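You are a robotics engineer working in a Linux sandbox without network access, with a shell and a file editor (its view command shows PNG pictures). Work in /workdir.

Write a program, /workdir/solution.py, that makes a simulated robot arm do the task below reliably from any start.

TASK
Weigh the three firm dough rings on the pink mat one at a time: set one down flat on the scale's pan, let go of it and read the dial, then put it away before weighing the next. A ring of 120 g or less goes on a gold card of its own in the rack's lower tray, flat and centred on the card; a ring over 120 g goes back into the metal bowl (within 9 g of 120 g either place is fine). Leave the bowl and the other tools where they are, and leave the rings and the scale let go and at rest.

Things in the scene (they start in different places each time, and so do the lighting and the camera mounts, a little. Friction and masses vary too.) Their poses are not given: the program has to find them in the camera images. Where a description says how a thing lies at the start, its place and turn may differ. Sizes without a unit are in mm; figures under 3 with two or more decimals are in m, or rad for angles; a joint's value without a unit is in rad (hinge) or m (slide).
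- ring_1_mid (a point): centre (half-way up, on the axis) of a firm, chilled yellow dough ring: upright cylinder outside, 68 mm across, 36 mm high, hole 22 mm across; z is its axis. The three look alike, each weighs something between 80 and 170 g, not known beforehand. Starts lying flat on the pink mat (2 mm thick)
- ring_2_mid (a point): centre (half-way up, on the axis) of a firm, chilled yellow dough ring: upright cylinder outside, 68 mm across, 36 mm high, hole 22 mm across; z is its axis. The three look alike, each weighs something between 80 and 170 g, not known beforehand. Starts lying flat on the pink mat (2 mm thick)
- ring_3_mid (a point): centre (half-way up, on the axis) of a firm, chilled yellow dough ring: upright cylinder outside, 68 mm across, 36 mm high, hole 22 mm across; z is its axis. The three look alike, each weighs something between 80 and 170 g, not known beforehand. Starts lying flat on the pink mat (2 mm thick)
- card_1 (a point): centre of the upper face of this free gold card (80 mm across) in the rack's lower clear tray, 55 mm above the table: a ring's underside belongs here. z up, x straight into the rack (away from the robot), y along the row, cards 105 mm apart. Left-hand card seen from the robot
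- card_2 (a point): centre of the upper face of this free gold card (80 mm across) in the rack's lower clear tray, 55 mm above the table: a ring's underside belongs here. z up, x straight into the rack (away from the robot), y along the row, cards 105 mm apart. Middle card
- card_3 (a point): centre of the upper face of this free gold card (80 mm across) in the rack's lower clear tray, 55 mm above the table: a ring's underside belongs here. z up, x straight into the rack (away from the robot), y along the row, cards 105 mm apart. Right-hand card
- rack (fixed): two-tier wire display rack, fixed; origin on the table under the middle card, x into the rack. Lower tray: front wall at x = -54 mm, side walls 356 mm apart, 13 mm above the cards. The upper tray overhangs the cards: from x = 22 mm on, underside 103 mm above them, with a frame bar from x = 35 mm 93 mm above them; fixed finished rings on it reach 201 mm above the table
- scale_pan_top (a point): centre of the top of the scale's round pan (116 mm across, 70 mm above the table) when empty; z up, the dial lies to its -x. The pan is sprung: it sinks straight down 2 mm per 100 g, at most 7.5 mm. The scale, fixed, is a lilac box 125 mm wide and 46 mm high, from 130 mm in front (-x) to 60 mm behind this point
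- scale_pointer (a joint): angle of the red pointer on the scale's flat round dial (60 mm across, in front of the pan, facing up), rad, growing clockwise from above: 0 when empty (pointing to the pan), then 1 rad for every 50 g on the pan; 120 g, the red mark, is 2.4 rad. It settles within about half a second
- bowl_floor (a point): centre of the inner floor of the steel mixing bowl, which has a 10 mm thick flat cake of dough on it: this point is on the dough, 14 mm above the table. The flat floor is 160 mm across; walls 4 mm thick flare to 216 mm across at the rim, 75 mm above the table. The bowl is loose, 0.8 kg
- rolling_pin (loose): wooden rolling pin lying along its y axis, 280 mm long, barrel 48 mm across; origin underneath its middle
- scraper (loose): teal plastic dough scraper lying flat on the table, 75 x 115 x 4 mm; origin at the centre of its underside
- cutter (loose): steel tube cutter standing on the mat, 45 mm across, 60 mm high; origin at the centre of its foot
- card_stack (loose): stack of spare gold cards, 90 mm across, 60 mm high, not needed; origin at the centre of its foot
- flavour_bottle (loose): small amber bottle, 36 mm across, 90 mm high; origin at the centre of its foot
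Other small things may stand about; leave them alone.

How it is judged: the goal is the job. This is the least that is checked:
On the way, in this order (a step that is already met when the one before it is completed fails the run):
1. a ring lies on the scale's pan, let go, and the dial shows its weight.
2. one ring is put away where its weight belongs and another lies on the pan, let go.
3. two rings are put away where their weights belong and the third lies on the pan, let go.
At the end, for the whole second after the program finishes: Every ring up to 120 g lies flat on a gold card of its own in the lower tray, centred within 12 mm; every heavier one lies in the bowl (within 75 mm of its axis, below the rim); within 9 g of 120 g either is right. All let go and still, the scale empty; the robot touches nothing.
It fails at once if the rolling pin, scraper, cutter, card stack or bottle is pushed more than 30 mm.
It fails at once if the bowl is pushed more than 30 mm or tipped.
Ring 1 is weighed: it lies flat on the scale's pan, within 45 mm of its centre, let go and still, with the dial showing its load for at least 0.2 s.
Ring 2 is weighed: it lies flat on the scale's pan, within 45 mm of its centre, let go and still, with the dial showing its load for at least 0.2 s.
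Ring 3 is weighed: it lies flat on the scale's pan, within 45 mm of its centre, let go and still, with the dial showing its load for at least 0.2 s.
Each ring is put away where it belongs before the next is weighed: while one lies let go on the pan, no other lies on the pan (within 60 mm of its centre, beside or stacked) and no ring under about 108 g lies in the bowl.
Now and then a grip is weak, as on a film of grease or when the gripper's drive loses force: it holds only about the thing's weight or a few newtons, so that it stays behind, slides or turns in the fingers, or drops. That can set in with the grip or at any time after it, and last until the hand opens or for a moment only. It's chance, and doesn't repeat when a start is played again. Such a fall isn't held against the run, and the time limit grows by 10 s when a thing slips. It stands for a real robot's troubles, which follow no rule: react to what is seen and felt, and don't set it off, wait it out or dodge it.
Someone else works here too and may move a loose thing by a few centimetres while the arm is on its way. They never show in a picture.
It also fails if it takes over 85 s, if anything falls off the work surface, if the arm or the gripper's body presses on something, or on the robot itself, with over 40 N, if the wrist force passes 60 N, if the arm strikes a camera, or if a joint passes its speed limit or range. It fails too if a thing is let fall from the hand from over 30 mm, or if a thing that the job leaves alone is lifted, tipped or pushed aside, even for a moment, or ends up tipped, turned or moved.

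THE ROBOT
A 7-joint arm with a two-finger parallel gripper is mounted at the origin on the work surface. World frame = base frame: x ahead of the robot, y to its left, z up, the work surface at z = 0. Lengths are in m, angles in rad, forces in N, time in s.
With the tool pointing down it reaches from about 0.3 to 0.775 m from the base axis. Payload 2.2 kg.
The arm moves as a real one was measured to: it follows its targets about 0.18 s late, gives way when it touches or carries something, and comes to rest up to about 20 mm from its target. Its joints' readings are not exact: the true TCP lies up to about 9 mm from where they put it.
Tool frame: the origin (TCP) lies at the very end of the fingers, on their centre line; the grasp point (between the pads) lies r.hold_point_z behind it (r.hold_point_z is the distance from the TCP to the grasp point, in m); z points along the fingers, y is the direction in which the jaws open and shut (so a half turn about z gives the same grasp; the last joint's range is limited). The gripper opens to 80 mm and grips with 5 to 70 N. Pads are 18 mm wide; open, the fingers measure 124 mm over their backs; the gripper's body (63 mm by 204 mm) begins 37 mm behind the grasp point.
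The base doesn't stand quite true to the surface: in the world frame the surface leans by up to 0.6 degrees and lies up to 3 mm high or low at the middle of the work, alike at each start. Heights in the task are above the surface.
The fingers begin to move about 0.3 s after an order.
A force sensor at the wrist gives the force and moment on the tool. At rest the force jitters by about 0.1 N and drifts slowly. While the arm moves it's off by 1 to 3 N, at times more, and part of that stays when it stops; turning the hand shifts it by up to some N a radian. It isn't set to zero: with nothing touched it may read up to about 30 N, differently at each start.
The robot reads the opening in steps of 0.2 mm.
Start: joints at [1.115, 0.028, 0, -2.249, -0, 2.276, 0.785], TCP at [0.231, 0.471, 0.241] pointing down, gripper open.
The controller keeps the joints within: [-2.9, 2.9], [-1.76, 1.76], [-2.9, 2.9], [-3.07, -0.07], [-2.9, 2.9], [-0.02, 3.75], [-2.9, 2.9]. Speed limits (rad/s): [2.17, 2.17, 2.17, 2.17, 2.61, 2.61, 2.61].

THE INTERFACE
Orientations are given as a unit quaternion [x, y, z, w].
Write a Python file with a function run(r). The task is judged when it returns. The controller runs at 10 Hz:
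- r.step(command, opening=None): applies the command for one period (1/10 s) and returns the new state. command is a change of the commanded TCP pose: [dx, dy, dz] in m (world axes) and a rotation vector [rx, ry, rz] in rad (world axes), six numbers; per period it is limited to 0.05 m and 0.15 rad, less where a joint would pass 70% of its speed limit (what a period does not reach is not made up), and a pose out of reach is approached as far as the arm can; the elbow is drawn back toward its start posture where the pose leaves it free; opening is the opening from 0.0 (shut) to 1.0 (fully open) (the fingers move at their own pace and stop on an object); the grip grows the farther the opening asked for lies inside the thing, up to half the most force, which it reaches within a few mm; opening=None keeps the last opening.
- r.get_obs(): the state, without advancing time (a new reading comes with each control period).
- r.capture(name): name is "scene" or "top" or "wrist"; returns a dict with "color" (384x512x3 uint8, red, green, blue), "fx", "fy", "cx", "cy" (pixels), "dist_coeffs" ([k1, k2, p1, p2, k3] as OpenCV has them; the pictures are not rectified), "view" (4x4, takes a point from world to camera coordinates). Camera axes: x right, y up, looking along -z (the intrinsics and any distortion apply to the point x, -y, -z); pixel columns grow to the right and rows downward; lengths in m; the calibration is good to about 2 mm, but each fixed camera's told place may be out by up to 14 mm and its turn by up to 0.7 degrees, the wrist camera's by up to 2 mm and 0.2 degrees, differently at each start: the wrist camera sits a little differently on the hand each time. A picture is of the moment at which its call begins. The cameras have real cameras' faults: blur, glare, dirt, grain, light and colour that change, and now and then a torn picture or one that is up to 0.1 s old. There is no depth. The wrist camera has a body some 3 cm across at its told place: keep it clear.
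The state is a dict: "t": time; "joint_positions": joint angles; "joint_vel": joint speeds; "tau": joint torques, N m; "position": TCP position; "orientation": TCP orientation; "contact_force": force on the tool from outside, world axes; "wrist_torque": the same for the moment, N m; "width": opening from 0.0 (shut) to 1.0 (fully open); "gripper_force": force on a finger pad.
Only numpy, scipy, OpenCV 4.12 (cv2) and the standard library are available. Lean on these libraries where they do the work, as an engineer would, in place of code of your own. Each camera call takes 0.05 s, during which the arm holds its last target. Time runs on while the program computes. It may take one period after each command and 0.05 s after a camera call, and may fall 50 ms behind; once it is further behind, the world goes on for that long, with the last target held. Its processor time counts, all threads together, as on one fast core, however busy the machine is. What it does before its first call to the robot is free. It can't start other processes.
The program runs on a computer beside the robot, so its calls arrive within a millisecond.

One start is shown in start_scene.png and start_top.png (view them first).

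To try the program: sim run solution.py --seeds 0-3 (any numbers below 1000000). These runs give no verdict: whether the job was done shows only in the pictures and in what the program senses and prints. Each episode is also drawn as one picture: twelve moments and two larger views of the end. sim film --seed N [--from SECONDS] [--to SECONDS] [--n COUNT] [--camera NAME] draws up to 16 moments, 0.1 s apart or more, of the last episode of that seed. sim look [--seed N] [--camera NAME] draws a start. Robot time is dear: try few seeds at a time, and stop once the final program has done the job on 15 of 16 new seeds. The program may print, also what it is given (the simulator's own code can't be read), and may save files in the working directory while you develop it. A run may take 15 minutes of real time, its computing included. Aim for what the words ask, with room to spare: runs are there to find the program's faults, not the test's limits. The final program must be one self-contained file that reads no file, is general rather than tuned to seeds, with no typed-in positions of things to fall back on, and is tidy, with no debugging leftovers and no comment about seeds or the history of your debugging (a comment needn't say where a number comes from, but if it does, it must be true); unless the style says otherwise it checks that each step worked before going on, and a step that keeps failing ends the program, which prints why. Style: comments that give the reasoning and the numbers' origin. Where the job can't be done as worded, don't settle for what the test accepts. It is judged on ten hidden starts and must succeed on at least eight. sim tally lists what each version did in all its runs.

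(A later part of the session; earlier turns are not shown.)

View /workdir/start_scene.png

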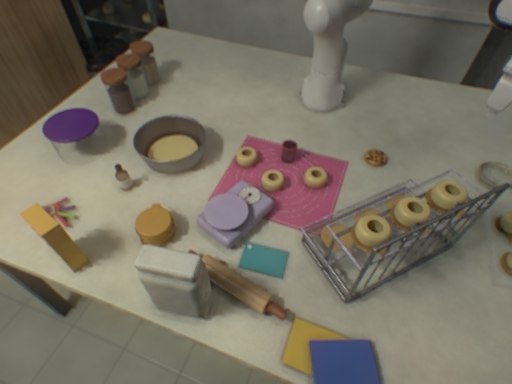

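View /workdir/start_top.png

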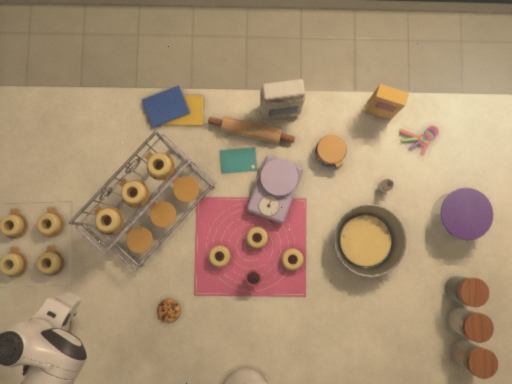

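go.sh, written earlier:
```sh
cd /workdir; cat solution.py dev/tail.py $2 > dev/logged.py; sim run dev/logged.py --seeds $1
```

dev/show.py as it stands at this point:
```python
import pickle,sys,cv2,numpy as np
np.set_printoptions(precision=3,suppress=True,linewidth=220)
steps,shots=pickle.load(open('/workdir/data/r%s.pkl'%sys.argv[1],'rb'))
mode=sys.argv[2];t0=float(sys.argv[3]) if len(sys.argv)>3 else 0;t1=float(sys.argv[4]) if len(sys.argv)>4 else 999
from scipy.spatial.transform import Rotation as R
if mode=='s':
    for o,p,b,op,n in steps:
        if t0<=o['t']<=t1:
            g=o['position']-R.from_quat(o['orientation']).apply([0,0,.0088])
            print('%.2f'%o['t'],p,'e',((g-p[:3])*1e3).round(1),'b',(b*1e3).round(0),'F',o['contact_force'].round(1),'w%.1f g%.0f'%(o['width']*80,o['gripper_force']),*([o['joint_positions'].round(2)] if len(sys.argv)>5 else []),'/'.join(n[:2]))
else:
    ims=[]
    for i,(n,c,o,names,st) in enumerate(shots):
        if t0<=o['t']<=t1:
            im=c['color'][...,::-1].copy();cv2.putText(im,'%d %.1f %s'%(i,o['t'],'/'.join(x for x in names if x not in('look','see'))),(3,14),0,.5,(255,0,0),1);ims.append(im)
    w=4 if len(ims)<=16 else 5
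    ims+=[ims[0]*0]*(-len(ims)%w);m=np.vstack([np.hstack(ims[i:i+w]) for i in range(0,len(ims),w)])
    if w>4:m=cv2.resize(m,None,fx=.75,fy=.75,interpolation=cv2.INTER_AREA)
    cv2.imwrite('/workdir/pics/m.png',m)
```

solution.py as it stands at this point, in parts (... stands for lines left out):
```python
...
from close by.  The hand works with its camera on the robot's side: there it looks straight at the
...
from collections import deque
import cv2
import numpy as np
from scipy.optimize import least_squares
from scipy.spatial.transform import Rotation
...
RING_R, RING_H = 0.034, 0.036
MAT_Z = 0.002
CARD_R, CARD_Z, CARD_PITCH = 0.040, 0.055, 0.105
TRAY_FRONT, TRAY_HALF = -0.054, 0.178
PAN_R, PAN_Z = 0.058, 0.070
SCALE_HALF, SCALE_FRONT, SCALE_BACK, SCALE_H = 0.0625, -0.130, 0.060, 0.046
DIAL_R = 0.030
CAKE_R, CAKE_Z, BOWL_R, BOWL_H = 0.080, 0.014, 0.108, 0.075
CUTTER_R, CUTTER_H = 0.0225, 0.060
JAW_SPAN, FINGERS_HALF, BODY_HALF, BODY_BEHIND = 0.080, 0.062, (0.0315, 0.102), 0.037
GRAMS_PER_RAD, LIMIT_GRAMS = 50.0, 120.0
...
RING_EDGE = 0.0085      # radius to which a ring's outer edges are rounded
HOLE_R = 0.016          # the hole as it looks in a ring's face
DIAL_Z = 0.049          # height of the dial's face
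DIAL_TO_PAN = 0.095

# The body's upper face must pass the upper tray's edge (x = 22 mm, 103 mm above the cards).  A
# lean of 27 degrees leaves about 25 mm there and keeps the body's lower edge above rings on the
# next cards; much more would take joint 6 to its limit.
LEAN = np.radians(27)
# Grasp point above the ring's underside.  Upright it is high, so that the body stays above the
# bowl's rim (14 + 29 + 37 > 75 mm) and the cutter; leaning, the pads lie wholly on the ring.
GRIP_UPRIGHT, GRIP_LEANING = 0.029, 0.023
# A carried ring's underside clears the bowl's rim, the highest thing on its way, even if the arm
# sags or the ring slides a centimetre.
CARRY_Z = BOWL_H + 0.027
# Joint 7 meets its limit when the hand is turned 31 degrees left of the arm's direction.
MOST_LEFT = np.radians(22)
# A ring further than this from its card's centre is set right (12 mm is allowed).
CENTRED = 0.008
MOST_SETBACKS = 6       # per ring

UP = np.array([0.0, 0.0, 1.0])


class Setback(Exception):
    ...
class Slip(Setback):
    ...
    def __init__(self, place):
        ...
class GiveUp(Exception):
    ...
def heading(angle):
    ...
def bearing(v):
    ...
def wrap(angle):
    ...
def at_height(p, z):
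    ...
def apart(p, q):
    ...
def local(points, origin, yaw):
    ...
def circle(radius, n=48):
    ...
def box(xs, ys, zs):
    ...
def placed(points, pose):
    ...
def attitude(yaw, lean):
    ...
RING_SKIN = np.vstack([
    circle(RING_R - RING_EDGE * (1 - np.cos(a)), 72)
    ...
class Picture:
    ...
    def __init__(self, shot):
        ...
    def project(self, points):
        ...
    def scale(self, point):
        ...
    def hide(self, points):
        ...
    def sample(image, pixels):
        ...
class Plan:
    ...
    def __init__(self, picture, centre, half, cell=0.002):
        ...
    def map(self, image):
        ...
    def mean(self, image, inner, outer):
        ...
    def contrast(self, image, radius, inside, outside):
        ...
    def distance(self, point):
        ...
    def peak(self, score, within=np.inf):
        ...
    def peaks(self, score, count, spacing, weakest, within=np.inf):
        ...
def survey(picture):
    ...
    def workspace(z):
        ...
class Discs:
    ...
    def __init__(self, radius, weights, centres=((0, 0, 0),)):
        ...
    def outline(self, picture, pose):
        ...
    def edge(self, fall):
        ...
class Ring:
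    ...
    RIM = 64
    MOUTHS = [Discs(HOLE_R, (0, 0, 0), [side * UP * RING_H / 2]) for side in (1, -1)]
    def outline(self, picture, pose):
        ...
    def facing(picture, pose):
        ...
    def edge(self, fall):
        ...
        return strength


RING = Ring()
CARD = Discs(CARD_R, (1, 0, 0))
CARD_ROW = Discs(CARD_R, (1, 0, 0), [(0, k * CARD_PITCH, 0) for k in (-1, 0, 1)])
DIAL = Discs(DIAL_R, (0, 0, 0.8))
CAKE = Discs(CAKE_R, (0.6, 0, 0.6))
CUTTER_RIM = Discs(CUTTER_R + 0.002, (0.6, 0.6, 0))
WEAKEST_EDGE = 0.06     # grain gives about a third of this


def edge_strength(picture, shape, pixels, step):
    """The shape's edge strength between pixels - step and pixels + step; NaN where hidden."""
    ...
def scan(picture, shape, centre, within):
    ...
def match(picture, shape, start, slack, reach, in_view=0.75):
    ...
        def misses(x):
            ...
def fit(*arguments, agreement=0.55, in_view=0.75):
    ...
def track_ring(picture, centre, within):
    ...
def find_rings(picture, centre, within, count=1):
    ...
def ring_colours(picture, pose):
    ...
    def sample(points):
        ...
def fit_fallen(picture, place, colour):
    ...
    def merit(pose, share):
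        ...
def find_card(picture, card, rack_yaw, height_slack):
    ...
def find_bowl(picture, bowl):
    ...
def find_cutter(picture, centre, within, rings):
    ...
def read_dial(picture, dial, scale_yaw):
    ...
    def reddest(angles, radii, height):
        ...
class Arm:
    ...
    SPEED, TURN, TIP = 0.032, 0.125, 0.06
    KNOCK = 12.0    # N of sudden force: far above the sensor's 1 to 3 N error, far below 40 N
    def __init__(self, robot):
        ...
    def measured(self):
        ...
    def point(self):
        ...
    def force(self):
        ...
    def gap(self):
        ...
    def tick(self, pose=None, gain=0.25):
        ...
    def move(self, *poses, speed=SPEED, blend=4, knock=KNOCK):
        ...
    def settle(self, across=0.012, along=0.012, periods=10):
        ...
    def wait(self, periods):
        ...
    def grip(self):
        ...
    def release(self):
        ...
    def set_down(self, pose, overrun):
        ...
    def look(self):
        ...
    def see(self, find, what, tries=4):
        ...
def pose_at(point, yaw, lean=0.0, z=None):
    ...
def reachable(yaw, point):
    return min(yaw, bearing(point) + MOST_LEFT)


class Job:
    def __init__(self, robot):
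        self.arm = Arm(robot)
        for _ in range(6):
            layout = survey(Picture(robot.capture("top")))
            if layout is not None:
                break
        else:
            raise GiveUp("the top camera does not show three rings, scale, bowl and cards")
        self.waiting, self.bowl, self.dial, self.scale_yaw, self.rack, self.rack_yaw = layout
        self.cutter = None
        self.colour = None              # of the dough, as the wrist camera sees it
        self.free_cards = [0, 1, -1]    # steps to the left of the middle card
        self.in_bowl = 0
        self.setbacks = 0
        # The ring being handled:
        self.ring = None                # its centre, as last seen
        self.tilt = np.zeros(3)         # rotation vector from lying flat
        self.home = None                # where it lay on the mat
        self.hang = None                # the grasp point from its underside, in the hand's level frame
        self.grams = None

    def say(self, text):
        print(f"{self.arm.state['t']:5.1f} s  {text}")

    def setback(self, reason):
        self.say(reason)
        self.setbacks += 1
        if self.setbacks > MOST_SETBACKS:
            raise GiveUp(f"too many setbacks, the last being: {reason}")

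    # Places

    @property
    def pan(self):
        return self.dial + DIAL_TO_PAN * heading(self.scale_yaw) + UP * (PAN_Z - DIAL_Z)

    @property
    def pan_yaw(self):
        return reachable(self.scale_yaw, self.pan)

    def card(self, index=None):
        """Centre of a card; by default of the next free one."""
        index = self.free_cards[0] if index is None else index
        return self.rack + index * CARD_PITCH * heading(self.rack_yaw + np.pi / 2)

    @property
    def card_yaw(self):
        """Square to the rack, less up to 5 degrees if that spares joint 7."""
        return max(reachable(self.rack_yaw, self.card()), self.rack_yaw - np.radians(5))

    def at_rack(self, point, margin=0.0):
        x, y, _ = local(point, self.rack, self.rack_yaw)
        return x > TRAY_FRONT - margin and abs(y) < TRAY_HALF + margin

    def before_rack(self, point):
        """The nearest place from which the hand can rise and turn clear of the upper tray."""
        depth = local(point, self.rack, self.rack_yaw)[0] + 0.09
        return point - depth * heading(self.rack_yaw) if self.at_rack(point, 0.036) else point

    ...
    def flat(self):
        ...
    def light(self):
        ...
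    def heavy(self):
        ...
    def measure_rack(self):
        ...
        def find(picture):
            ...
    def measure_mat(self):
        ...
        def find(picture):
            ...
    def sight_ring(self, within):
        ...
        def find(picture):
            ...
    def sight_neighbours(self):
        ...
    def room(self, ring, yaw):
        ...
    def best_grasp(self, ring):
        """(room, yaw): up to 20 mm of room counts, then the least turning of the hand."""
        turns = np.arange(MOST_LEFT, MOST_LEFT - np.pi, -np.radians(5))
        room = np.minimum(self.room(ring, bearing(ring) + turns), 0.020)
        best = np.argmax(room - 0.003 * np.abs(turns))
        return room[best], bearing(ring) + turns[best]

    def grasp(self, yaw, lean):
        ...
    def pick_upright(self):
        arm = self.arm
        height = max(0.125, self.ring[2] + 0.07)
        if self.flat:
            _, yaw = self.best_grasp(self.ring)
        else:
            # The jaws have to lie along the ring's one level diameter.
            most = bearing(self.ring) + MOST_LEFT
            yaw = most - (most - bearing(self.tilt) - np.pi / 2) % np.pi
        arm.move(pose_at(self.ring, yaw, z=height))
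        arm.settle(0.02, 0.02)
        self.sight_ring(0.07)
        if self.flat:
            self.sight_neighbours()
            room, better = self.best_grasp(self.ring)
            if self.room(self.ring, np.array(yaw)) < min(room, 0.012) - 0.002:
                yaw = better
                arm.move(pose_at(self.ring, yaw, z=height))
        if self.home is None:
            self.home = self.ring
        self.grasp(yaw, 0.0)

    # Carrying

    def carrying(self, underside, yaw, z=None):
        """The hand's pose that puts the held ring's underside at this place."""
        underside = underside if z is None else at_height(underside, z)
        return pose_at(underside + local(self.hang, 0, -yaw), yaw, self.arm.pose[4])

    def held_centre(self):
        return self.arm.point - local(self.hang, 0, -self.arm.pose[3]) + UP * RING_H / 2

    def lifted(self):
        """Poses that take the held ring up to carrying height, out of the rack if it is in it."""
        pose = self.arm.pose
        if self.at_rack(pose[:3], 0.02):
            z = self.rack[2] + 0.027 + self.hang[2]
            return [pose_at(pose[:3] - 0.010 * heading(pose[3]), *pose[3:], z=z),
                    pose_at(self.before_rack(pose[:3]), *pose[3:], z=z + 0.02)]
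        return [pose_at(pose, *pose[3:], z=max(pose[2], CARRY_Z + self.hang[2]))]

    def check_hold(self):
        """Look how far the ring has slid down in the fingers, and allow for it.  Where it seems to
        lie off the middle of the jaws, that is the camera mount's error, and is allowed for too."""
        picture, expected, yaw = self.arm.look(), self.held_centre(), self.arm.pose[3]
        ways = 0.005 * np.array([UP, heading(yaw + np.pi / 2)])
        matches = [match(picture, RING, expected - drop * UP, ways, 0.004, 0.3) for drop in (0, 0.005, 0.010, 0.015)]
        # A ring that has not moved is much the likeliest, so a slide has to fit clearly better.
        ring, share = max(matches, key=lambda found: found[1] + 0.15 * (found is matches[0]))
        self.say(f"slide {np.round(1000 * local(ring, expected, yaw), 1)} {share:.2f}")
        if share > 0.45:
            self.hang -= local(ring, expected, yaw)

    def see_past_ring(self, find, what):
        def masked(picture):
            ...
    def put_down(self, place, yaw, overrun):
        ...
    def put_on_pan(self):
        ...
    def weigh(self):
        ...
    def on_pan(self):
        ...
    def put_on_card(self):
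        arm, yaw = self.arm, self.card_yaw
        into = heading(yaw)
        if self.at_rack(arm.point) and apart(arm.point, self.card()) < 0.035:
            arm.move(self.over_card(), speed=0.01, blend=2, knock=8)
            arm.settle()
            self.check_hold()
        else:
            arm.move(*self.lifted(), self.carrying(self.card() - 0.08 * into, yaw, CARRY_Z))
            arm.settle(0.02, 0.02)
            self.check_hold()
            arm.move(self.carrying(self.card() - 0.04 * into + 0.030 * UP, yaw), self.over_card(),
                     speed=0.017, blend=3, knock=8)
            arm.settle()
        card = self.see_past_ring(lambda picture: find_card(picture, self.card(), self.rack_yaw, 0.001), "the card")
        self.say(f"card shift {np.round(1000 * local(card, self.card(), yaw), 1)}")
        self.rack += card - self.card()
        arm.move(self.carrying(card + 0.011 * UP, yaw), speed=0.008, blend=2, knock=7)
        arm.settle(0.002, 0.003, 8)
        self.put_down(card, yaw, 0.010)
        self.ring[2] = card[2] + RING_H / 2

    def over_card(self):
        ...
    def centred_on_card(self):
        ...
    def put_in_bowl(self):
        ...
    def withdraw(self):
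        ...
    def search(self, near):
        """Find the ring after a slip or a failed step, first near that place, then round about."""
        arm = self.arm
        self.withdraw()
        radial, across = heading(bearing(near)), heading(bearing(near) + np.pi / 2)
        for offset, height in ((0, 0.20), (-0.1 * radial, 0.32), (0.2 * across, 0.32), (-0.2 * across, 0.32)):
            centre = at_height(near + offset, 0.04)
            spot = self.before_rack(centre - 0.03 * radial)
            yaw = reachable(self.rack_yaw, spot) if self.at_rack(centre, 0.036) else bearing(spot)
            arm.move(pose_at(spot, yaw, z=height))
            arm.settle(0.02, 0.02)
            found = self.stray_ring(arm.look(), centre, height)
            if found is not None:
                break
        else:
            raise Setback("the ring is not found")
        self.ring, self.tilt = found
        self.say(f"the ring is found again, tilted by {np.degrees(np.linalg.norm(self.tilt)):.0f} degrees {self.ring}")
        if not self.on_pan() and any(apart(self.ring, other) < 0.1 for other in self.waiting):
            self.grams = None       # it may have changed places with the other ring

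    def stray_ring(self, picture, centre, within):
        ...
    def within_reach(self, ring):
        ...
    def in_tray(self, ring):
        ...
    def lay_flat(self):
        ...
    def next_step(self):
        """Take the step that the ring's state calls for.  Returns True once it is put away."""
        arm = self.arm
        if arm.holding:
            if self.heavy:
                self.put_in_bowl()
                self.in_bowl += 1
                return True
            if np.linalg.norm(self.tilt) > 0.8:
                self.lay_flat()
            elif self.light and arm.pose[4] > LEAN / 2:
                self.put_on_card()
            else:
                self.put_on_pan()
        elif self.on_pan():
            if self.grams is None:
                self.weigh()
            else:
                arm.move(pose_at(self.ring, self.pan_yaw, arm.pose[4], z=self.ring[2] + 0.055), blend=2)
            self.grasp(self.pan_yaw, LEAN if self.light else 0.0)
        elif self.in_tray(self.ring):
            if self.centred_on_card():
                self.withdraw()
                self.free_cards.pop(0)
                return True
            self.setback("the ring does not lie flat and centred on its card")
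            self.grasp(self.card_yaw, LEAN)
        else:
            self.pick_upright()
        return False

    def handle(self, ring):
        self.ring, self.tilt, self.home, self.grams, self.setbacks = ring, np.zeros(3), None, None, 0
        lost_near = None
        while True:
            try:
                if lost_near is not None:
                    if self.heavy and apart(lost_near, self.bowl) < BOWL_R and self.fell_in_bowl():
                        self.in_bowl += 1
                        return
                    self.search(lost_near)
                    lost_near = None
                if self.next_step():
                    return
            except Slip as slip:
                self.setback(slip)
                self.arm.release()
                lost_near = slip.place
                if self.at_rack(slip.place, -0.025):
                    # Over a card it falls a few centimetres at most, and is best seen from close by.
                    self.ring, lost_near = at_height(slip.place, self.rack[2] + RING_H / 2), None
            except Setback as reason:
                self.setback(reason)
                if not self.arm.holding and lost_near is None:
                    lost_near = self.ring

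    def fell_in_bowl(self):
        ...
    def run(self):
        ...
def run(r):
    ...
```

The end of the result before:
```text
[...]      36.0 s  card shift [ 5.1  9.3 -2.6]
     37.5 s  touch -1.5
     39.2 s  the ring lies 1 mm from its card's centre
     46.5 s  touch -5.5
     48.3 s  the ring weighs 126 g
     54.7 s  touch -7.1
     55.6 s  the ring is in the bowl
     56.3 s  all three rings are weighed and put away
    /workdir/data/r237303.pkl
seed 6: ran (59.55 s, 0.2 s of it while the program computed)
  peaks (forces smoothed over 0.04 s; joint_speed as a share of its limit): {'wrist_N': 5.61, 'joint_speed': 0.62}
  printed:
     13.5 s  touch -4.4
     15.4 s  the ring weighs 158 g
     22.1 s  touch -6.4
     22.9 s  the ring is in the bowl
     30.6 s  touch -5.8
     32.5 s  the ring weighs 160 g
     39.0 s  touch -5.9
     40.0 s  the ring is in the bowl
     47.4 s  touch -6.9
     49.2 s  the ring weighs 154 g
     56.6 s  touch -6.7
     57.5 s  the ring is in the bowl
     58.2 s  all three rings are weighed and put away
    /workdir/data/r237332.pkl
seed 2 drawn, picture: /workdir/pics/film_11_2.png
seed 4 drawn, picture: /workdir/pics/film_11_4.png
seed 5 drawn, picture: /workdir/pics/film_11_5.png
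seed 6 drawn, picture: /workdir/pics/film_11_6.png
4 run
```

```bash
cd /workdir; cat > dev/ends.py <<'E'
import sys,cv2,numpy as np
ims=[]
for f in sys.argv[1:]:
    a=cv2.imread('/workdir/pics/film_%s.png'%f);t=cv2.resize(a[675+70:675+350,600+70:600+510],None,fx=1.6,fy=1.6,interpolation=cv2.INTER_CUBIC);w=cv2.resize(a[675:,:600],(298,224))
    t=np.hstack([t,np.vstack([w,cv2.resize(a[450:675,900:],(298,224))])]);cv2.putText(t,f,(5,25),0,.9,(0,0,255),2);ims.append(t)
ims+=[ims[0]*0]*(len(ims)%2);cv2.imwrite('/workdir/pics/m.png',np.vstack([np.hstack(ims[i:i+2]) for i in range(0,len(ims),2)]))
E
python3 dev/ends.py 11_2 11_4 11_5 11_6; python3 dev/show.py 237332 s 54 57.2; sim tally
```

View /workdir/pics/m.png

```text
54.00 [ 0.486 -0.417  0.131 -2.54   0.   ] e [0.9 6.1 1.5] b [-2.  2.  8.] F [-2.7  4.8 -1.9] w67.9 g35 move/put_in_bowl
54.10 [ 0.486 -0.417  0.131 -2.54   0.   ] e [-3.2  1.3  1.5] b [-2.  2.  8.] F [-2.4  5.7  0.1] w67.9 g35 settle/put_in_bowl
54.20 [ 0.486 -0.417  0.131 -2.54   0.   ] e [-4.2  0.2  1.2] b [-1.  2.  8.] F [-2.3  6.1 -0.9] w67.9 g35 settle/put_in_bowl
54.35 [ 0.481 -0.42   0.128 -2.54   0.   ] e [2.1 5.2 2.9] b [-1.  2.  8.] F [-1.7  6.2 -1. ] w67.9 g35 move/put_in_bowl
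54.45 [ 0.472 -0.425  0.123 -2.54   0.   ] e [11.6 11.3  7.8] b [-1.  2.  8.] F [-1.1  6.7 -0.2] w67.9 g35 move/put_in_bowl
54.55 [ 0.461 -0.433  0.113 -2.54   0.   ] e [20.2 16.3 15.5] b [-1.  2.  8.] F [-1.2  6.1 -0.5] w67.9 g35 move/put_in_bowl
54.65 [ 0.454 -0.438  0.1   -2.54   0.   ] e [19.2 15.2 23.9] b [-1.  1.  7.] F [-2.6  6.1 -0.3] w67.9 g35 move/put_in_bowl
54.75 [ 0.451 -0.44   0.084 -2.54   0.   ] e [10.7  9.9 32.2] b [-1.  1.  7.] F [-3.   5.6  0.2] w67.9 g35 move/put_in_bowl
54.85 [ 0.451 -0.44   0.071 -2.54   0.   ] e [ 1.2  4.3 33.6] b [-2. -0.  6.] F [-1.9  5.7 -0.7] w67.9 g35 move/put_in_bowl
54.95 [ 0.451 -0.44   0.064 -2.54   0.   ] e [-4.   1.7 26. ] b [-1. -0.  5.] F [-2.9  5.5 -1.1] w67.9 g35 move/put_in_bowl
55.05 [ 0.451 -0.44   0.063 -2.54   0.   ] e [-5.3  2.4 12.5] b [-1. -0.  4.] F [-1.9  5.5 -0.9] w67.9 g35 move/put_in_bowl
55.15 [ 0.451 -0.44   0.063 -2.54   0.   ] e [-5.   4.8  1.9] b [-0. -1.  4.] F [-2.1  5.4 -1.6] w67.9 g35 settle/put_in_bowl
55.25 [ 0.451 -0.44   0.063 -2.54   0.   ] e [-4.1  6.5 -2.7] b [ 0. -1.  4.] F [-1.1  6.  -1.8] w67.9 g35 settle/put_in_bowl
55.35 [ 0.451 -0.44   0.063 -2.54   0.   ] e [-3.4  6.8 -3.1] b [ 1. -2.  4.] F [-2.   6.  -0.7] w67.9 g35 settle/put_in_bowl
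55.45 [ 0.451 -0.44   0.063 -2.54   0.   ] e [-2.8  5.8 -2.5] b [ 2. -6.  6.] F [-1.6  6.4 -0.9] w67.9 g35 settle/put_in_bowl
55.55 [ 0.451 -0.44   0.063 -2.54   0.   ] e [-2.   3.8 -1.3] b [ 3. -7.  6.] F [-1.9  6.5 -0.9] w67.9 g35 settle/put_in_bowl
55.65 [ 0.451 -0.44   0.063 -2.54   0.   ] e [-1.1  1.4  0.3] b [ 3. -7.  6.] F [-1.4  6.3 -0.6] w67.9 g35 settle/put_in_bowl
55.75 [ 0.451 -0.44   0.059 -2.54   0.   ] e [-0.7 -0.2  4.6] b [ 3. -7.  6.] F [-1.4  6.3 -0.4] w67.9 g35 set_down/put_down
55.85 [ 0.451 -0.44   0.056 -2.54   0.   ] e [-0.8 -0.4  7.9] b [ 3. -7.  5.] F [-1.5  6.3 -0.3] w67.9 g35 set_down/put_down
55.95 [ 0.451 -0.44   0.052 -2.54   0.   ] e [-1.1  0.1 10. ] b [ 3. -7.  5.] F [-2.   6.9  0.1] w67.9 g35 set_down/put_down
56.05 [ 0.451 -0.44   0.049 -2.54   0.   ] e [-1.7  1.1 10.7] b [ 4. -7.  4.] F [-1.8  7.1  0.3] w67.9 g35 set_down/put_down
56.15 [ 0.451 -0.44   0.045 -2.54   0.   ] e [-2.   1.6 10.5] b [ 4. -7.  3.] F [-2.1  6.2  0.4] w67.9 g35 set_down/put_down
56.25 [ 0.451 -0.44   0.042 -2.54   0.   ] e [-2.1  1.7  9.6] b [ 4. -7.  3.] F [-1.4  6.3 -0.1] w67.9 g35 set_down/put_down
56.35 [ 0.451 -0.44   0.038 -2.54   0.   ] e [-1.9  1.5  8.5] b [ 4. -7.  3.] F [-1.4  6.2  0.2] w67.9 g35 set_down/put_down
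56.45 [ 0.451 -0.44   0.035 -2.54   0.   ] e [-1.8  1.3  7.6] b [ 4. -7.  3.] F [-1.6  6.5  0. ] w67.9 g35 set_down/put_down
56.55 [ 0.451 -0.44   0.031 -2.54   0.   ] e [-0.8  0.5  9. ] b [ 4. -7.  3.] F [-1.5  5.9  1.4] w67.9 g35 set_down/put_down
56.65 [ 0.451 -0.44   0.028 -2.54   0.   ] e [-0.1 -0.2 12.3] b [ 4. -7.  3.] F [-2.1  6.8  4.2] w67.9 g35 set_down/put_down
56.75 [ 0.451 -0.44   0.04  -2.54   0.   ] e [ 0.5 -0.7 -0.1] b [ 4. -7.  3.] F [-1.9  6.7  3.9] w67.9 g35 wait/release
56.85 [ 0.451 -0.44   0.04  -2.54   0.   ] e [ 0.7 -1.1  0.1] b [ 4. -7.  3.] F [-1.6  6.3 -0.1] w67.9 g35 wait/release
56.95 [ 0.451 -0.44   0.04  -2.54   0.   ] e [ 0.7 -1.1  0.1] b [ 4. -7.  3.] F [-1.8  6.4  0.5] w67.9 g35 wait/release
57.05 [ 0.451 -0.44   0.04  -2.54   0.   ] e [ 0.9 -1.3  0.2] b [ 4. -7.  3.] F [-1.7  6.1  0.7] w74.1 g0 wait/release
57.15 [ 0.451 -0.44   0.053 -2.54   0.   ] e [  1.2  -1.6 -12. ] b [ 4. -7.  3.] F [-1.8  6.2  0.7] w79.2 g0 move/put_in_bowl
version 1, dev/probe0.py: 1 runs, on seeds 0; peak wrist force 0 N, highest fall 0 mm, largest shift of a thing to be left alone 0 mm
version 2, dev/probe1.py: 1 runs, on seeds 0; peak wrist force 1 N, highest fall 0 mm, largest shift of a thing to be left alone 0 mm
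version 3, dev/logged.py: 1 runs, on seeds 0; peak wrist force 4 N, highest fall 2 mm, largest shift of a thing to be left alone 0 mm
version 4, dev/logged.py: 4 runs, on seeds 1-4; peak wrist force 47 N, highest fall 0 mm, largest shift of a thing to be left alone 0 mm
version 5, dev/logged.py: 4 runs, on seeds 2,4-6; peak wrist force 6 N, highest fall 1 mm, largest shift of a thing to be left alone 0 mm
The program as it stands hasn't run.
```

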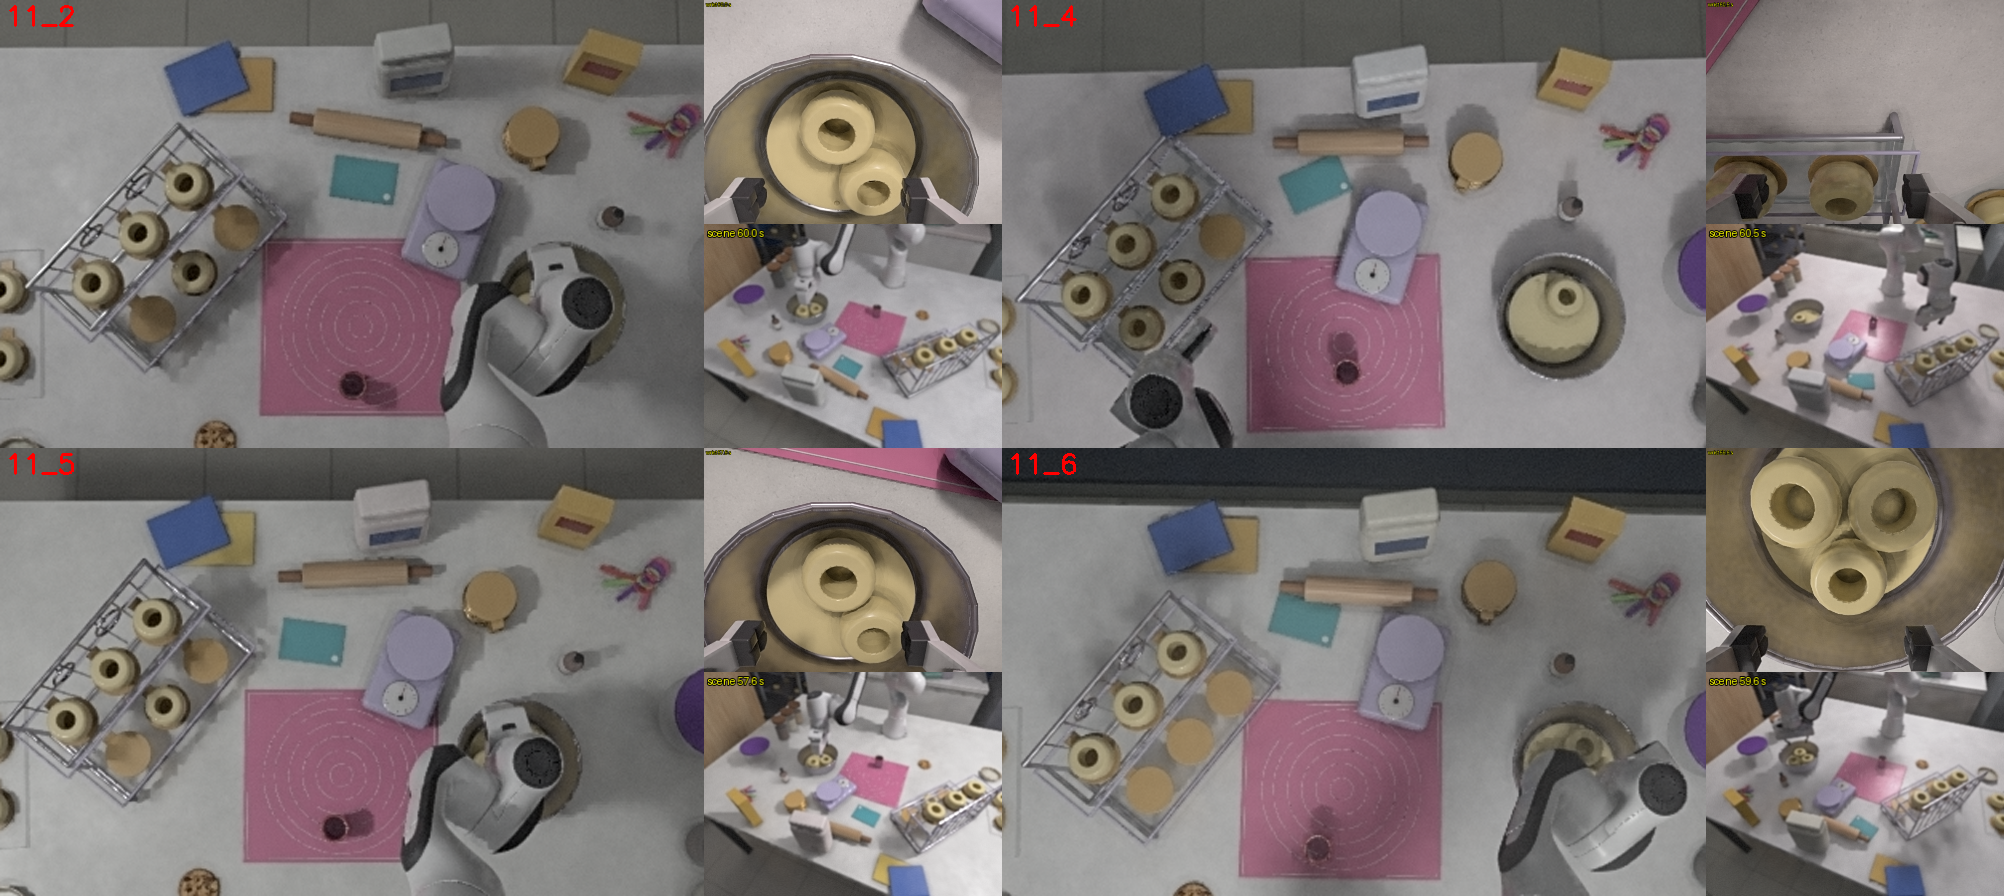

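```bash
cd /workdir; sed -i 's/^GRIP_UPRIGHT, GRIP_LEANING = 0.029, 0.023/GRIP_UPRIGHT, GRIP_LEANING = 0.031, 0.024/; s/(14 + 29 + 37 > 75 mm)/(14 + 31 + 37 > 75 mm)/; s/^CAKE = Discs(CAKE_R,/CAKE = Discs(CAKE_R + 0.001,/' solution.py; cat > dev/inj.py <<'E'

_I = dict(done=set(), n=0, left=0, cur=None)
def INJECT(arm, op, f):
    names = []
    while f: names.append(f.f_code.co_name); f = f.f_back
    if _I['left'] > 0:
        _I['left'] -= 1; return 1.0
    cur = next((n for n in names if n in WHEN), None)
    _I['n'] = _I['n'] + 1 if cur == _I['cur'] else 0
    _I['cur'] = cur
    if cur and cur not in _I['done'] and _I['n'] == WHEN[cur] and arm.holding:
        _I['done'].add(cur); _I['left'] = 1; print('INJECT', cur); return 1.0
    return op
WHEN = dict(put_on_card=8, put_on_pan=6)
E
bash dev/go.sh 4 dev/inj.py
```

```text
seed 4: ran (52.53 s, 0.23 s of it while the program computed)
  peaks (forces smoothed over 0.04 s; joint_speed as a share of its limit): {'wrist_N': 15.0, 'joint_speed': 0.61}
  printed:
    INJECT put_on_pan
      9.8 s  the ring slipped from the fingers
     11.8 s  the ring is found again, tilted by 0 degrees [ 0.4728 -0.0917  0.0158]
     19.2 s  touch -8.8
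     21.2 s  the ring weighs 98 g
    INJECT put_on_card
     26.0 s  the ring slipped from the fingers
     28.4 s  the ring is found again, tilted by 0 degrees [0.5283 0.1802 0.011 ]
     31.2 s  the hand met something
     33.0 s  the ring is found again, tilted by 0 degrees [0.5282 0.1807 0.0109]
     36.2 s  the hand met something
     38.0 s  the ring is found again, tilted by 0 degrees [0.5279 0.1809 0.0121]
     41.2 s  the hand met something
     43.0 s  the ring is found again, tilted by 0 degrees [0.5284 0.1807 0.011 ]
     46.2 s  the hand met something
     48.0 s  the ring is found again, tilted by 0 degrees [0.5283 0.1807 0.0111]
     51.2 s  the hand met something
    Stopped: too many setbacks, the last being: the hand met something
    /workdir/data/r238436.pkl
seed 4 drawn, picture: /workdir/pics/film_12_4.png
1 run
```

```bash
cd /workdir; python3 dev/show.py 238436 i 25 34; python3 dev/show.py 238436 s 25.3 31.5; sim film --seed 4 --from 25.6 --to 31.2 --n 12
```

View /workdir/pics/m.png

```text
25.33 [0.573 0.086 0.125 0.368 0.471] e [ 39.1 -47.2  -4.8] b [-2. -3.  8.] F [-2.4 -0.7 -4.2] w67.4 g35 move/put_on_card
25.43 [0.558 0.115 0.125 0.476 0.471] e [ 34.8 -46.3  -3.4] b [-3. -4.  8.] F [-2.6 -0.  -3.7] w67.4 g35 move/put_on_card
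25.53 [0.544 0.143 0.125 0.584 0.471] e [ 31.1 -46.3  -1.9] b [-4. -4.  9.] F [-3.8 -2.4 -3. ] w67.4 g35 move/put_on_card
25.63 [0.531 0.169 0.125 0.683 0.471] e [ 27.2 -44.4   0.2] b [-5. -5.  9.] F [-4.5  0.4 -3.3] w73.6 g0 move/put_on_card
25.73 [0.521 0.188 0.125 0.754 0.471] e [ 21.2 -36.5   2.7] b [-5. -5.  9.] F [-5.3  0.6 -1.5] w79.1 g0 move/put_on_card
25.83 [0.515 0.2   0.125 0.799 0.471] e [ 13.3 -25.2   5. ] b [-5. -6.  8.] F [-2.8 -0.1 -2.5] w73.8 g0 move/put_on_card
25.93 [0.513 0.205 0.125 0.817 0.471] e [  5.1 -13.    6.7] b [-5. -6.  8.] F [-3.4  0.9 -1.2] w64.4 g0 move/put_on_card
26.03 [0.513 0.205 0.125 0.817 0.471] e [-1.2 -3.3  7.6] b [-4. -6.  7.] F [-2.9  0.9 -0.5] w54.5 g0 settle/put_on_card
26.13 [0.513 0.205 0.125 0.817 0.471] e [-3.7 -0.1  7.6] b [-4. -6.  6.] F [-3.3  1.4 -1.1] w48.8 g0 wait/release
26.23 [0.513 0.205 0.125 0.817 0.471] e [-3.9 -0.6  7.3] b [-4. -6.  6.] F [-3.   0.6 -1.3] w48.1 g0 wait/release
26.33 [0.513 0.205 0.125 0.817 0.471] e [-3.5 -1.5  7.3] b [-4. -6.  6.] F [-3.7  0.5 -1.8] w47.9 g0 wait/release
26.43 [0.513 0.205 0.125 0.817 0.471] e [-3.3 -2.1  7.3] b [-4. -6.  6.] F [-3.3  0.7 -1.4] w54.1 g0 wait/release
26.53 [0.513 0.205 0.125 0.817 0.471] e [-3.3 -2.1  7.3] b [-4. -6.  6.] F [-3.4  0.6 -1.6] w63.7 g0 wait/release
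26.63 [0.513 0.205 0.125 0.817 0.471] e [-3.3 -2.1  7.3] b [-4. -6.  6.] F [-3.3  0.7 -1.4] w73.6 g0 wait/release
26.73 [0.513 0.205 0.125 0.817 0.471] e [-3.3 -2.1  7.3] b [-4. -6.  6.] F [-3.5  0.7 -1.3] w79.2 g0 wait/release
26.83 [0.511 0.204 0.127 0.817 0.458] e [-1.9 -1.1  4.7] b [-4. -6.  6.] F [-3.4  0.9 -1.3] w80.0 g0 move/withdraw
26.93 [0.51  0.202 0.13  0.817 0.424] e [-0.7  0.4  1.2] b [-4. -6.  5.] F [-3.2  0.8 -1. ] w80.0 g0 move/withdraw
27.03 [0.507 0.2   0.133 0.817 0.371] e [-1.2  1.9 -3.9] b [-3. -5.  4.] F [-2.8  0.9 -0.9] w80.0 g0 move/withdraw
27.13 [0.506 0.198 0.134 0.817 0.311] e [-3.5  1.3 -7. ] b [-2. -5.  4.] F [-3.7  1.5 -2.3] w80.0 g0 move/withdraw
27.23 [0.505 0.197 0.135 0.817 0.266] e [-4.7 -1.2 -8. ] b [-2. -5.  5.] F [-3.5  1.  -1.5] w80.0 g0 move/withdraw
27.33 [0.504 0.196 0.135 0.817 0.241] e [-4.6 -3.2 -6.2] b [-1. -5.  6.] F [-2.2  0.9 -1.8] w80.0 g0 move/withdraw
27.43 [0.504 0.196 0.135 0.817 0.236] e [-4.  -3.3 -2.9] b [-0. -4.  6.] F [-2.3  0.8 -1.9] w80.0 g0 move/withdraw
27.53 [0.503 0.195 0.139 0.812 0.221] e [-2.5 -1.3 -4.1] b [ 0. -4.  6.] F [-2.6  1.2 -0.9] w80.0 g0 move/search
27.63 [0.501 0.193 0.147 0.802 0.191] e [ -1.    1.2 -10.5] b [ 1. -3.  6.] F [-3.2  0.5 -1.7] w80.0 g0 move/search
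27.73 [0.498 0.19  0.16  0.787 0.146] e [  0.8   2.9 -20.3] b [ 1. -3.  6.] F [-3.   0.8 -2. ] w80.0 g0 move/search
27.83 [0.495 0.187 0.176 0.767 0.087] e [  3.4   3.4 -30.7] b [ 2. -3.  6.] F [-2.7  0.3 -1.2] w80.0 g0 move/search
27.93 [0.492 0.184 0.188 0.753 0.043] e [  4.9   1.8 -32. ] b [ 2. -3.  7.] F [-2.5  1.1 -1.3] w80.0 g0 move/search
28.03 [0.491 0.182 0.196 0.743 0.014] e [  5.4   0.2 -24.6] b [ 2. -2.  8.] F [-2.6 -0.  -2.6] w80.0 g0 move/search
28.13 [0.49  0.181 0.2   0.738 0.   ] e [  4.6  -0.1 -12.9] b [ 2. -2.  9.] F [-2.3  2.2 -0.6] w80.0 g0 move/search
28.23 [0.49  0.181 0.2   0.738 0.   ] e [ 2.7 -0.  -1.6] b [ 1. -2.  9.] F [-3.3  1.6 -0.3] w80.0 g0 settle/search
28.33 [0.49  0.181 0.2   0.738 0.   ] e [1.3 0.4 3.9] b [ 1. -2.  9.] F [-2.6  0.2 -0.7] w80.0 g0 settle/search
28.43 [0.49  0.181 0.2   0.738 0.   ] e [0.7 0.6 4.6] b [ 1. -2.  8.] F [-2.5  0.9 -0.9] w80.0 g0 settle/search
28.58 [0.493 0.181 0.194 0.707 0.   ] e [-2.3 -0.7 10.1] b [ 1. -2.  8.] F [-3.   1.  -1.7] w80.0 g0 move/pick_upright
28.68 [0.499 0.181 0.181 0.645 0.   ] e [-8.4 -1.8 21.9] b [ 1. -2.  7.] F [-2.6 -0.1 -0.9] w80.0 g0 move/pick_upright
28.78 [0.509 0.181 0.162 0.551 0.   ] e [-18.3  -2.9  36.9] b [ 1. -1.  7.] F [-2.7  1.1 -1.4] w80.0 g0 move/pick_upright
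28.88 [0.519 0.18  0.144 0.457 0.   ] e [-25.   -3.8  46.5] b [ 1. -1.  5.] F [-2.5  1.1 -0.7] w80.0 g0 move/pick_upright
28.98 [0.525 0.18  0.131 0.395 0.   ] e [-24.7  -3.8  43.8] b [ 2. -0.  4.] F [-2.9  1.4 -1.5] w80.0 g0 move/pick_upright
29.08 [0.528 0.18  0.125 0.364 0.   ] e [-20.   -3.2  31.2] b [4. 0. 2.] F [-2.8  1.1 -1.5] w80.0 g0 move/pick_upright
29.18 [0.528 0.18  0.125 0.364 0.   ] e [-12.8  -2.7  13.4] b [ 5.  1. -0.] F [-1.9  1.  -1.7] w80.0 g0 settle/pick_upright
29.28 [0.528 0.18  0.125 0.364 0.   ] e [-7.7 -2.1  0.9] b [ 6.  1. -1.] F [-2.7 -1.3 -3.1] w80.0 g0 settle/pick_upright
29.38 [0.528 0.18  0.125 0.364 0.   ] e [-4.1 -1.7 -4.7] b [ 7.  1. -1.] F [-2.4  0.5 -2.5] w80.0 g0 settle/pick_upright
29.48 [0.528 0.18  0.125 0.364 0.   ] e [-1.5 -1.3 -5.1] b [7. 1. 0.] F [-2.5  0.1 -2. ] w80.0 g0 settle/pick_upright
29.58 [0.528 0.18  0.125 0.364 0.   ] e [ 0.6 -0.4 -4.1] b [7. 1. 1.] F [-3.1  0.  -2. ] w80.0 g0 settle/pick_upright
29.68 [0.528 0.18  0.125 0.364 0.   ] e [ 2.   0.2 -3.6] b [7. 1. 1.] F [-2.5 -0.1 -2. ] w80.0 g0 settle/pick_upright
29.88 [0.528 0.18  0.118 0.364 0.   ] e [2.9 0.9 3.4] b [7. 1. 2.] F [-2.4 -0.  -1.6] w80.0 g0 move/grasp
29.98 [0.527 0.18  0.103 0.364 0.   ] e [ 3.6  0.2 17.3] b [7. 1. 2.] F [-2.3 -0.3 -1.5] w80.0 g0 move/grasp
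30.08 [0.526 0.181 0.081 0.364 0.   ] e [ 5.1 -0.5 35.9] b [6. 1. 2.] F [-2.8  0.4 -0.5] w80.0 g0 move/grasp
30.18 [0.525 0.181 0.066 0.364 0.   ] e [ 5.8 -0.1 40.6] b [6. 1. 2.] F [-2.2 -0.1 -0.4] w80.0 g0 move/grasp
30.28 [0.525 0.181 0.058 0.364 0.   ] e [ 4.8  0.8 31. ] b [5. 1. 1.] F [-3.1  1.  -1.8] w80.0 g0 move/grasp
30.38 [0.525 0.181 0.057 0.364 0.   ] e [ 2.1  1.  13.4] b [ 5.  1. -0.] F [-3.1  0.3 -3.5] w80.0 g0 move/grasp
30.48 [0.525 0.181 0.057 0.364 0.   ] e [-0.2  0.5  0.6] b [ 5.  1. -1.] F [-2.4  1.2 -2.9] w80.0 g0 settle/grasp
30.58 [0.525 0.181 0.057 0.364 0.   ] e [-1.  -0.1 -4.3] b [ 5.  1. -1.] F [-4.2 -0.5  0.5] w80.0 g1 settle/grasp
30.68 [0.525 0.181 0.057 0.364 0.   ] e [-1.  -0.2 -4.3] b [ 5.  1. -0.] F [-4.3 -0.6  1.3] w80.0 g2 settle/grasp
30.83 [0.524 0.182 0.054 0.364 0.   ] e [-0.  -1.1 -0.7] b [5. 1. 0.] F [-4.6 -0.5  1.3] w80.0 g2 move/grasp
30.93 [0.523 0.183 0.047 0.364 0.   ] e [ 0.8 -2.   5.9] b [5. 1. 1.] F [-5.3 -1.4  3.4] w80.0 g3 move/grasp
31.03 [0.523 0.183 0.04  0.364 0.   ] e [ 0.9 -1.9 12.9] b [6. 1. 2.] F [-8.  -3.1  8. ] w80.0 g5 move/grasp
31.13 [0.524 0.182 0.054 0.364 0.   ] e [ 0.3 -0.9 -0.8] b [5. 2. 1.] F [-9.7 -4.3 10.9] w80.0 g6 move/grasp
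31.23 [0.525 0.181 0.057 0.364 0.   ] e [-0.6 -0.  -3.5] b [5. 2. 1.] F [-8.9 -3.9  3.2] w80.0 g4 move/grasp
31.33 [0.525 0.181 0.066 0.364 0.   ] e [ -0.7  -0.1 -11.7] b [5. 2. 1.] F [-9.5 -3.5  2.4] w80.0 g4 move/withdraw
31.43 [0.525 0.181 0.082 0.364 0.   ] e [ -0.7  -0.1 -27.8] b [5. 2. 1.] F [-7.5 -2.6 -3.4] w80.0 g2 move/withdraw
picture: /workdir/pics/part_0_4.png
```

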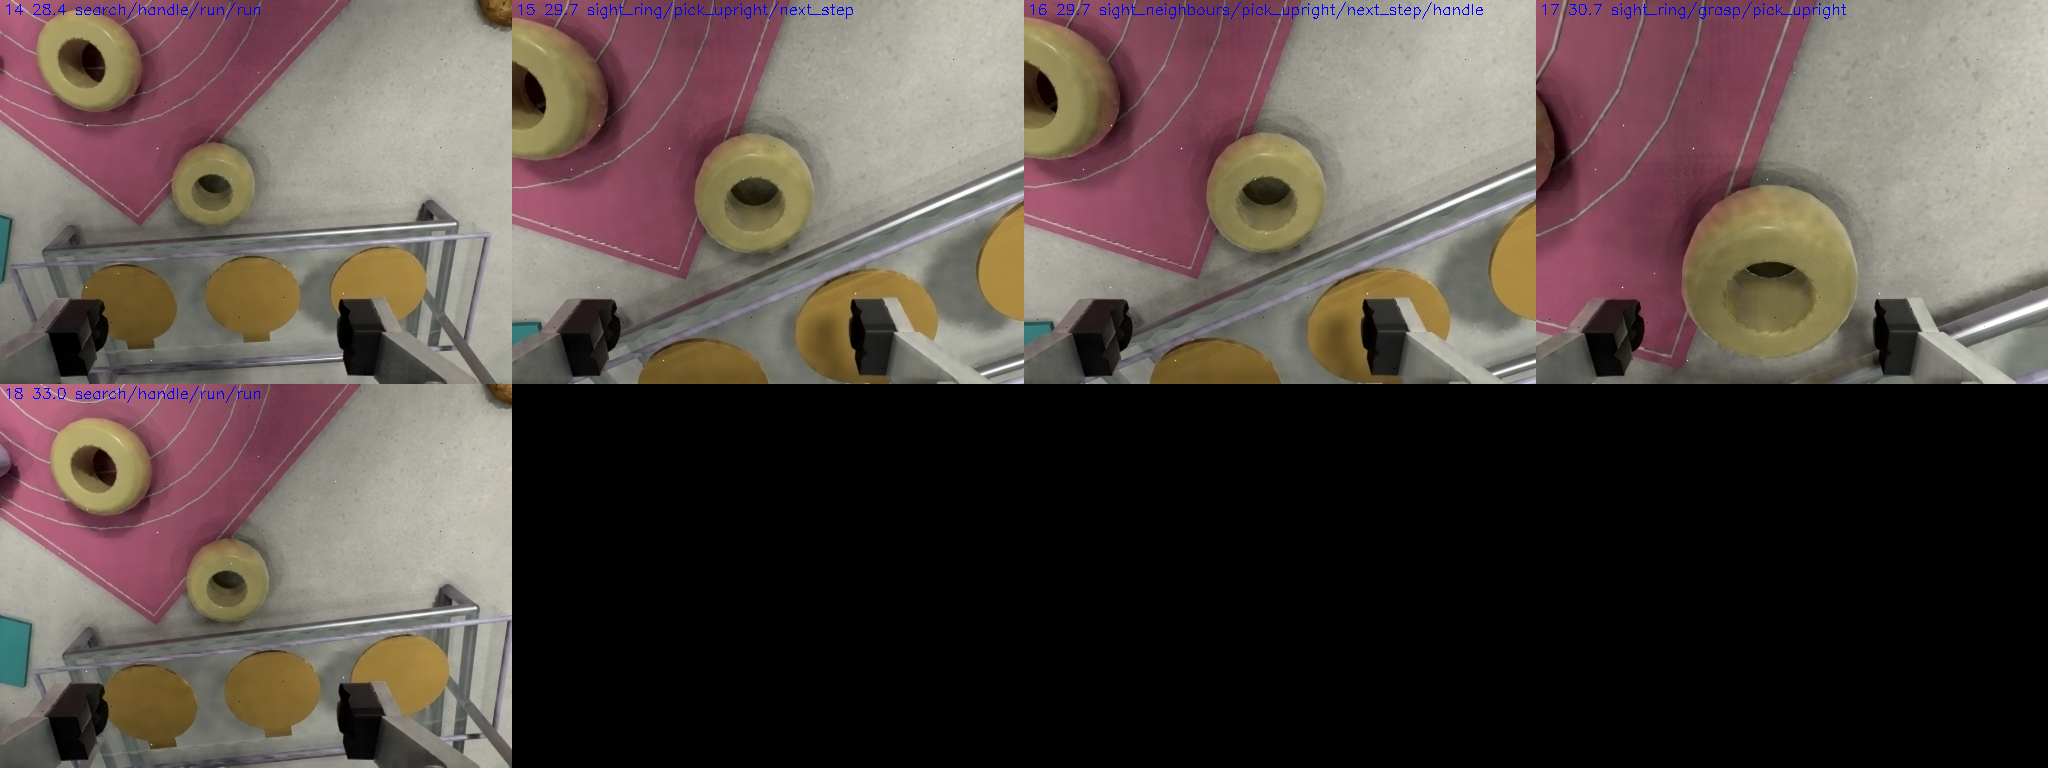

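```bash
cd /workdir; python3 - <<'E'
s=open('solution.py').read()
def rep(a,b,n=1):
    global s
    assert s.count(a)==n,(s.count(a),a);s=s.replace(a,b)
def cut(a,b,new):
    global s
    i=s.index(a);j=s.index(b,i);s=s[:i]+new+s[j:]
rep("""        best = np.argmax(room - 0.003 * np.abs(turns))
""","""        for yaw in self.blocked:
            room[np.abs(np.sin(bearing(ring) + turns - yaw)) < 0.3] -= 0.015
        best = np.argmax(room - 0.003 * np.abs(turns))
""")
rep("""        self.grams = None

""","""        self.grams = None
        self.blocked = []               # turns of the hand with which picking it up failed

""")
rep("""        self.grasp(yaw, 0.0)

    # Carrying""","""        try:
            self.grasp(yaw, 0.0)
        except Setback:
            self.blocked.append(yaw)
            raise

    def pick_before_rack(self):
        \"\"\"Close in front of the rack only the leaning hand clears the lower tray.\"\"\"
        yaw = self.rack_facing(self.ring)
        self.arm.move(pose_at(self.ring - 0.045 * heading(yaw), yaw, LEAN, z=0.11))
        self.arm.settle(0.02, 0.02)
        self.sight_ring(0.03)
        self.grasp(yaw, LEAN)

    # Carrying""")
rep("""            if self.room(self.ring, np.array(yaw)) < min(room, 0.012) - 0.002:""","""            if self.room(self.ring, np.array(yaw)) < min(room, 0.012) - 0.002:""")
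rep("""        if self.home is None:
            self.home = self.ring
""","")
rep("""        self.ring, self.tilt, self.home, self.grams, self.setbacks = ring, np.zeros(3), None, None, 0
""","""        \"\"\"Weigh one ring and put it away, finding it again whenever it is lost.\"\"\"
        self.ring, self.home, self.tilt = ring, ring, np.zeros(3)
        self.grams, self.setbacks, self.blocked = None, 0, []
""")
cut("    @property\n    def card_yaw","    def at_rack",'''    def rack_facing(self, point):
        """Square to the rack, less up to 5 degrees if that spares joint 7."""
        return max(reachable(self.rack_yaw, point), self.rack_yaw - np.radians(5))

    @property
    def card_yaw(self):
        return self.rack_facing(self.card())

''')
rep("""        depth = local(point, self.rack, self.rack_yaw)[0] + 0.09
        return point - depth * heading(self.rack_yaw) if self.at_rack(point, 0.036) else point""","""        depth = local(point, self.rack, self.rack_yaw)[0] - TRAY_FRONT + RACK_BERTH
        return point - depth * heading(self.rack_yaw) if self.at_rack(point, RACK_BERTH) else point""")
s=s.replace("0.036):","RACK_BERTH):").replace("self.at_rack(centre, 0.036)","self.at_rack(centre, RACK_BERTH)")
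rep("# A ring further than this","# This far in front of the lower tray a held ring can rise past it with 12 mm to spare.\nRACK_BERTH = RING_R + 0.012\n# A ring further than this")
cut("        if self.at_rack(pose[:3], 0.02):","    def check_hold",'''        out = self.before_rack(pose[:3])
        high = pose_at(out, *pose[3:], z=max(pose[2], CARRY_Z + self.hang[2]))
        if not self.at_rack(pose[:3], RACK_BERTH):
            return [high]
        if self.held_centre()[2] < self.rack[2]:
            return [pose_at(out + 0.006 * UP, *pose[3:]), high]
        z = self.rack[2] + 0.027 + self.hang[2]
        return [pose_at(pose[:3] - 0.010 * heading(pose[3]), *pose[3:], z=z), pose_at(out, *pose[3:], z=z), high]

''')
rep("self.carrying(self.card() - 0.08 * into, yaw, CARRY_Z)","self.carrying(self.before_rack(self.card()), yaw, CARRY_Z)")
rep("""            if self.heavy:
                self.put_in_bowl()""","""            leaning = arm.pose[4] > LEAN / 2
            if self.heavy and not leaning:
                self.put_in_bowl()""")
rep("self.light and arm.pose[4] > LEAN / 2:","self.light and leaning:")
rep("""        else:
            self.pick_upright()
""","""        elif self.flat and self.at_rack(self.ring, 0.07) and self.best_grasp(self.ring)[0] < 0.008:
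            self.pick_before_rack()
        else:
            self.pick_upright()
""")
rep("if self.at_rack(arm.point) and apart(arm.point, self.card()) < 0.035:","if self.in_tray(self.held_centre()) and apart(arm.point, self.card()) < 0.035:")
open('solution.py','w').write(s)
E
grep -n "RACK_BERTH" solution.py; sed -i 's/^WHEN.*/WHEN = dict(put_on_card=8, put_in_bowl=8)/' dev/inj.py; bash dev/go.sh 4 dev/inj.py;  sed -i 's/^WHEN.*/WHEN = dict(put_on_pan=7, put_on_card=21)/' dev/inj.py; bash dev/go.sh 5 dev/inj.py
```

```text
51:RACK_BERTH = RING_R + 0.012
716:        depth = local(point, self.rack, self.rack_yaw)[0] - TRAY_FRONT + RACK_BERTH
717:        return point - depth * heading(self.rack_yaw) if self.at_rack(point, RACK_BERTH) else point
895:        if not self.at_rack(pose[:3], RACK_BERTH):
1034:        if self.at_rack(point, RACK_BERTH):
1049:            yaw = reachable(self.rack_yaw, spot) if self.at_rack(centre, RACK_BERTH) else bearing(spot)
seed 4: ran (65.49 s, 0.19 s of it while the program computed)
  peaks (forces smoothed over 0.04 s; joint_speed as a share of its limit): {'wrist_N': 3.67, 'joint_speed': 0.61}
  printed:
     11.6 s  touch -6.7
     13.5 s  the ring weighs 98 g
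    INJECT put_on_card
     18.5 s  the ring slipped from the fingers
     20.5 s  the ring is found again, tilted by 0 degrees [0.5173 0.1756 0.0116]
     25.7 s  slide [ 0.  -0.9  0.8] 0.91
     27.0 s  card shift [ 3.5  9.1 -1.7]
     28.3 s  touch 1.7
     30.0 s  the ring lies 2 mm from its card's centre
     37.3 s  touch -7.5
     39.2 s  the ring weighs 123 g
    INJECT put_in_bowl
     43.3 s  the ring slipped from the fingers
     44.9 s  rings seen in the bowl: 1
     51.6 s  touch -5.5
     53.5 s  the ring weighs 115 g
     58.8 s  slide [ 0.  -0.4  1.3] 0.70
     60.0 s  card shift [0.4 1.8 1.1]
     61.3 s  touch 0.3
     63.0 s  the ring lies 1 mm from its card's centre
     64.2 s  all three rings are weighed and put away
    /workdir/data/r239851.pkl
seed 4 drawn, picture: /workdir/pics/film_13_4.png
1 run
seed 5: ran (82.53 s, 0.33 s of it while the program computed)
  peaks (forces smoothed over 0.04 s; joint_speed as a share of its limit): {'wrist_N': 7.67, 'joint_speed': 0.61}
  printed:
    INJECT put_on_pan
      9.9 s  the ring slipped from the fingers
     11.9 s  the ring is found again, tilted by 0 degrees [0.5749 0.0407 0.0107]
     16.9 s  the hand met something
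     19.1 s  the ring is found again, tilted by 0 degrees [0.5809 0.0382 0.0139]
     25.6 s  touch -6.5
     27.6 s  the ring weighs 151 g
     33.9 s  touch -3.7
     34.9 s  the ring is in the bowl
     41.9 s  touch -7.0
     43.9 s  the ring weighs 126 g
     50.3 s  touch -4.5
     51.2 s  the ring is in the bowl
     58.2 s  touch -6.4
     60.2 s  the ring weighs 111 g
     65.3 s  slide [-0.  -1.1  1.5] 0.68
    INJECT put_on_card
     66.3 s  the ring slipped from the fingers
     68.7 s  the ring is not to be seen
     70.4 s  the ring is found again, tilted by 0 degrees [0.4844 0.2555 0.0104]
     75.6 s  slide [-0.  -0.1  0.2] 0.61
     76.9 s  card shift [ 5.5  9.3 -2.5]
     78.3 s  touch -0.4
     80.0 s  the ring lies 2 mm from its card's centre
     81.2 s  all three rings are weighed and put away
    /workdir/data/r240965.pkl
seed 5 drawn, picture: /workdir/pics/film_14_5.png
1 run
```

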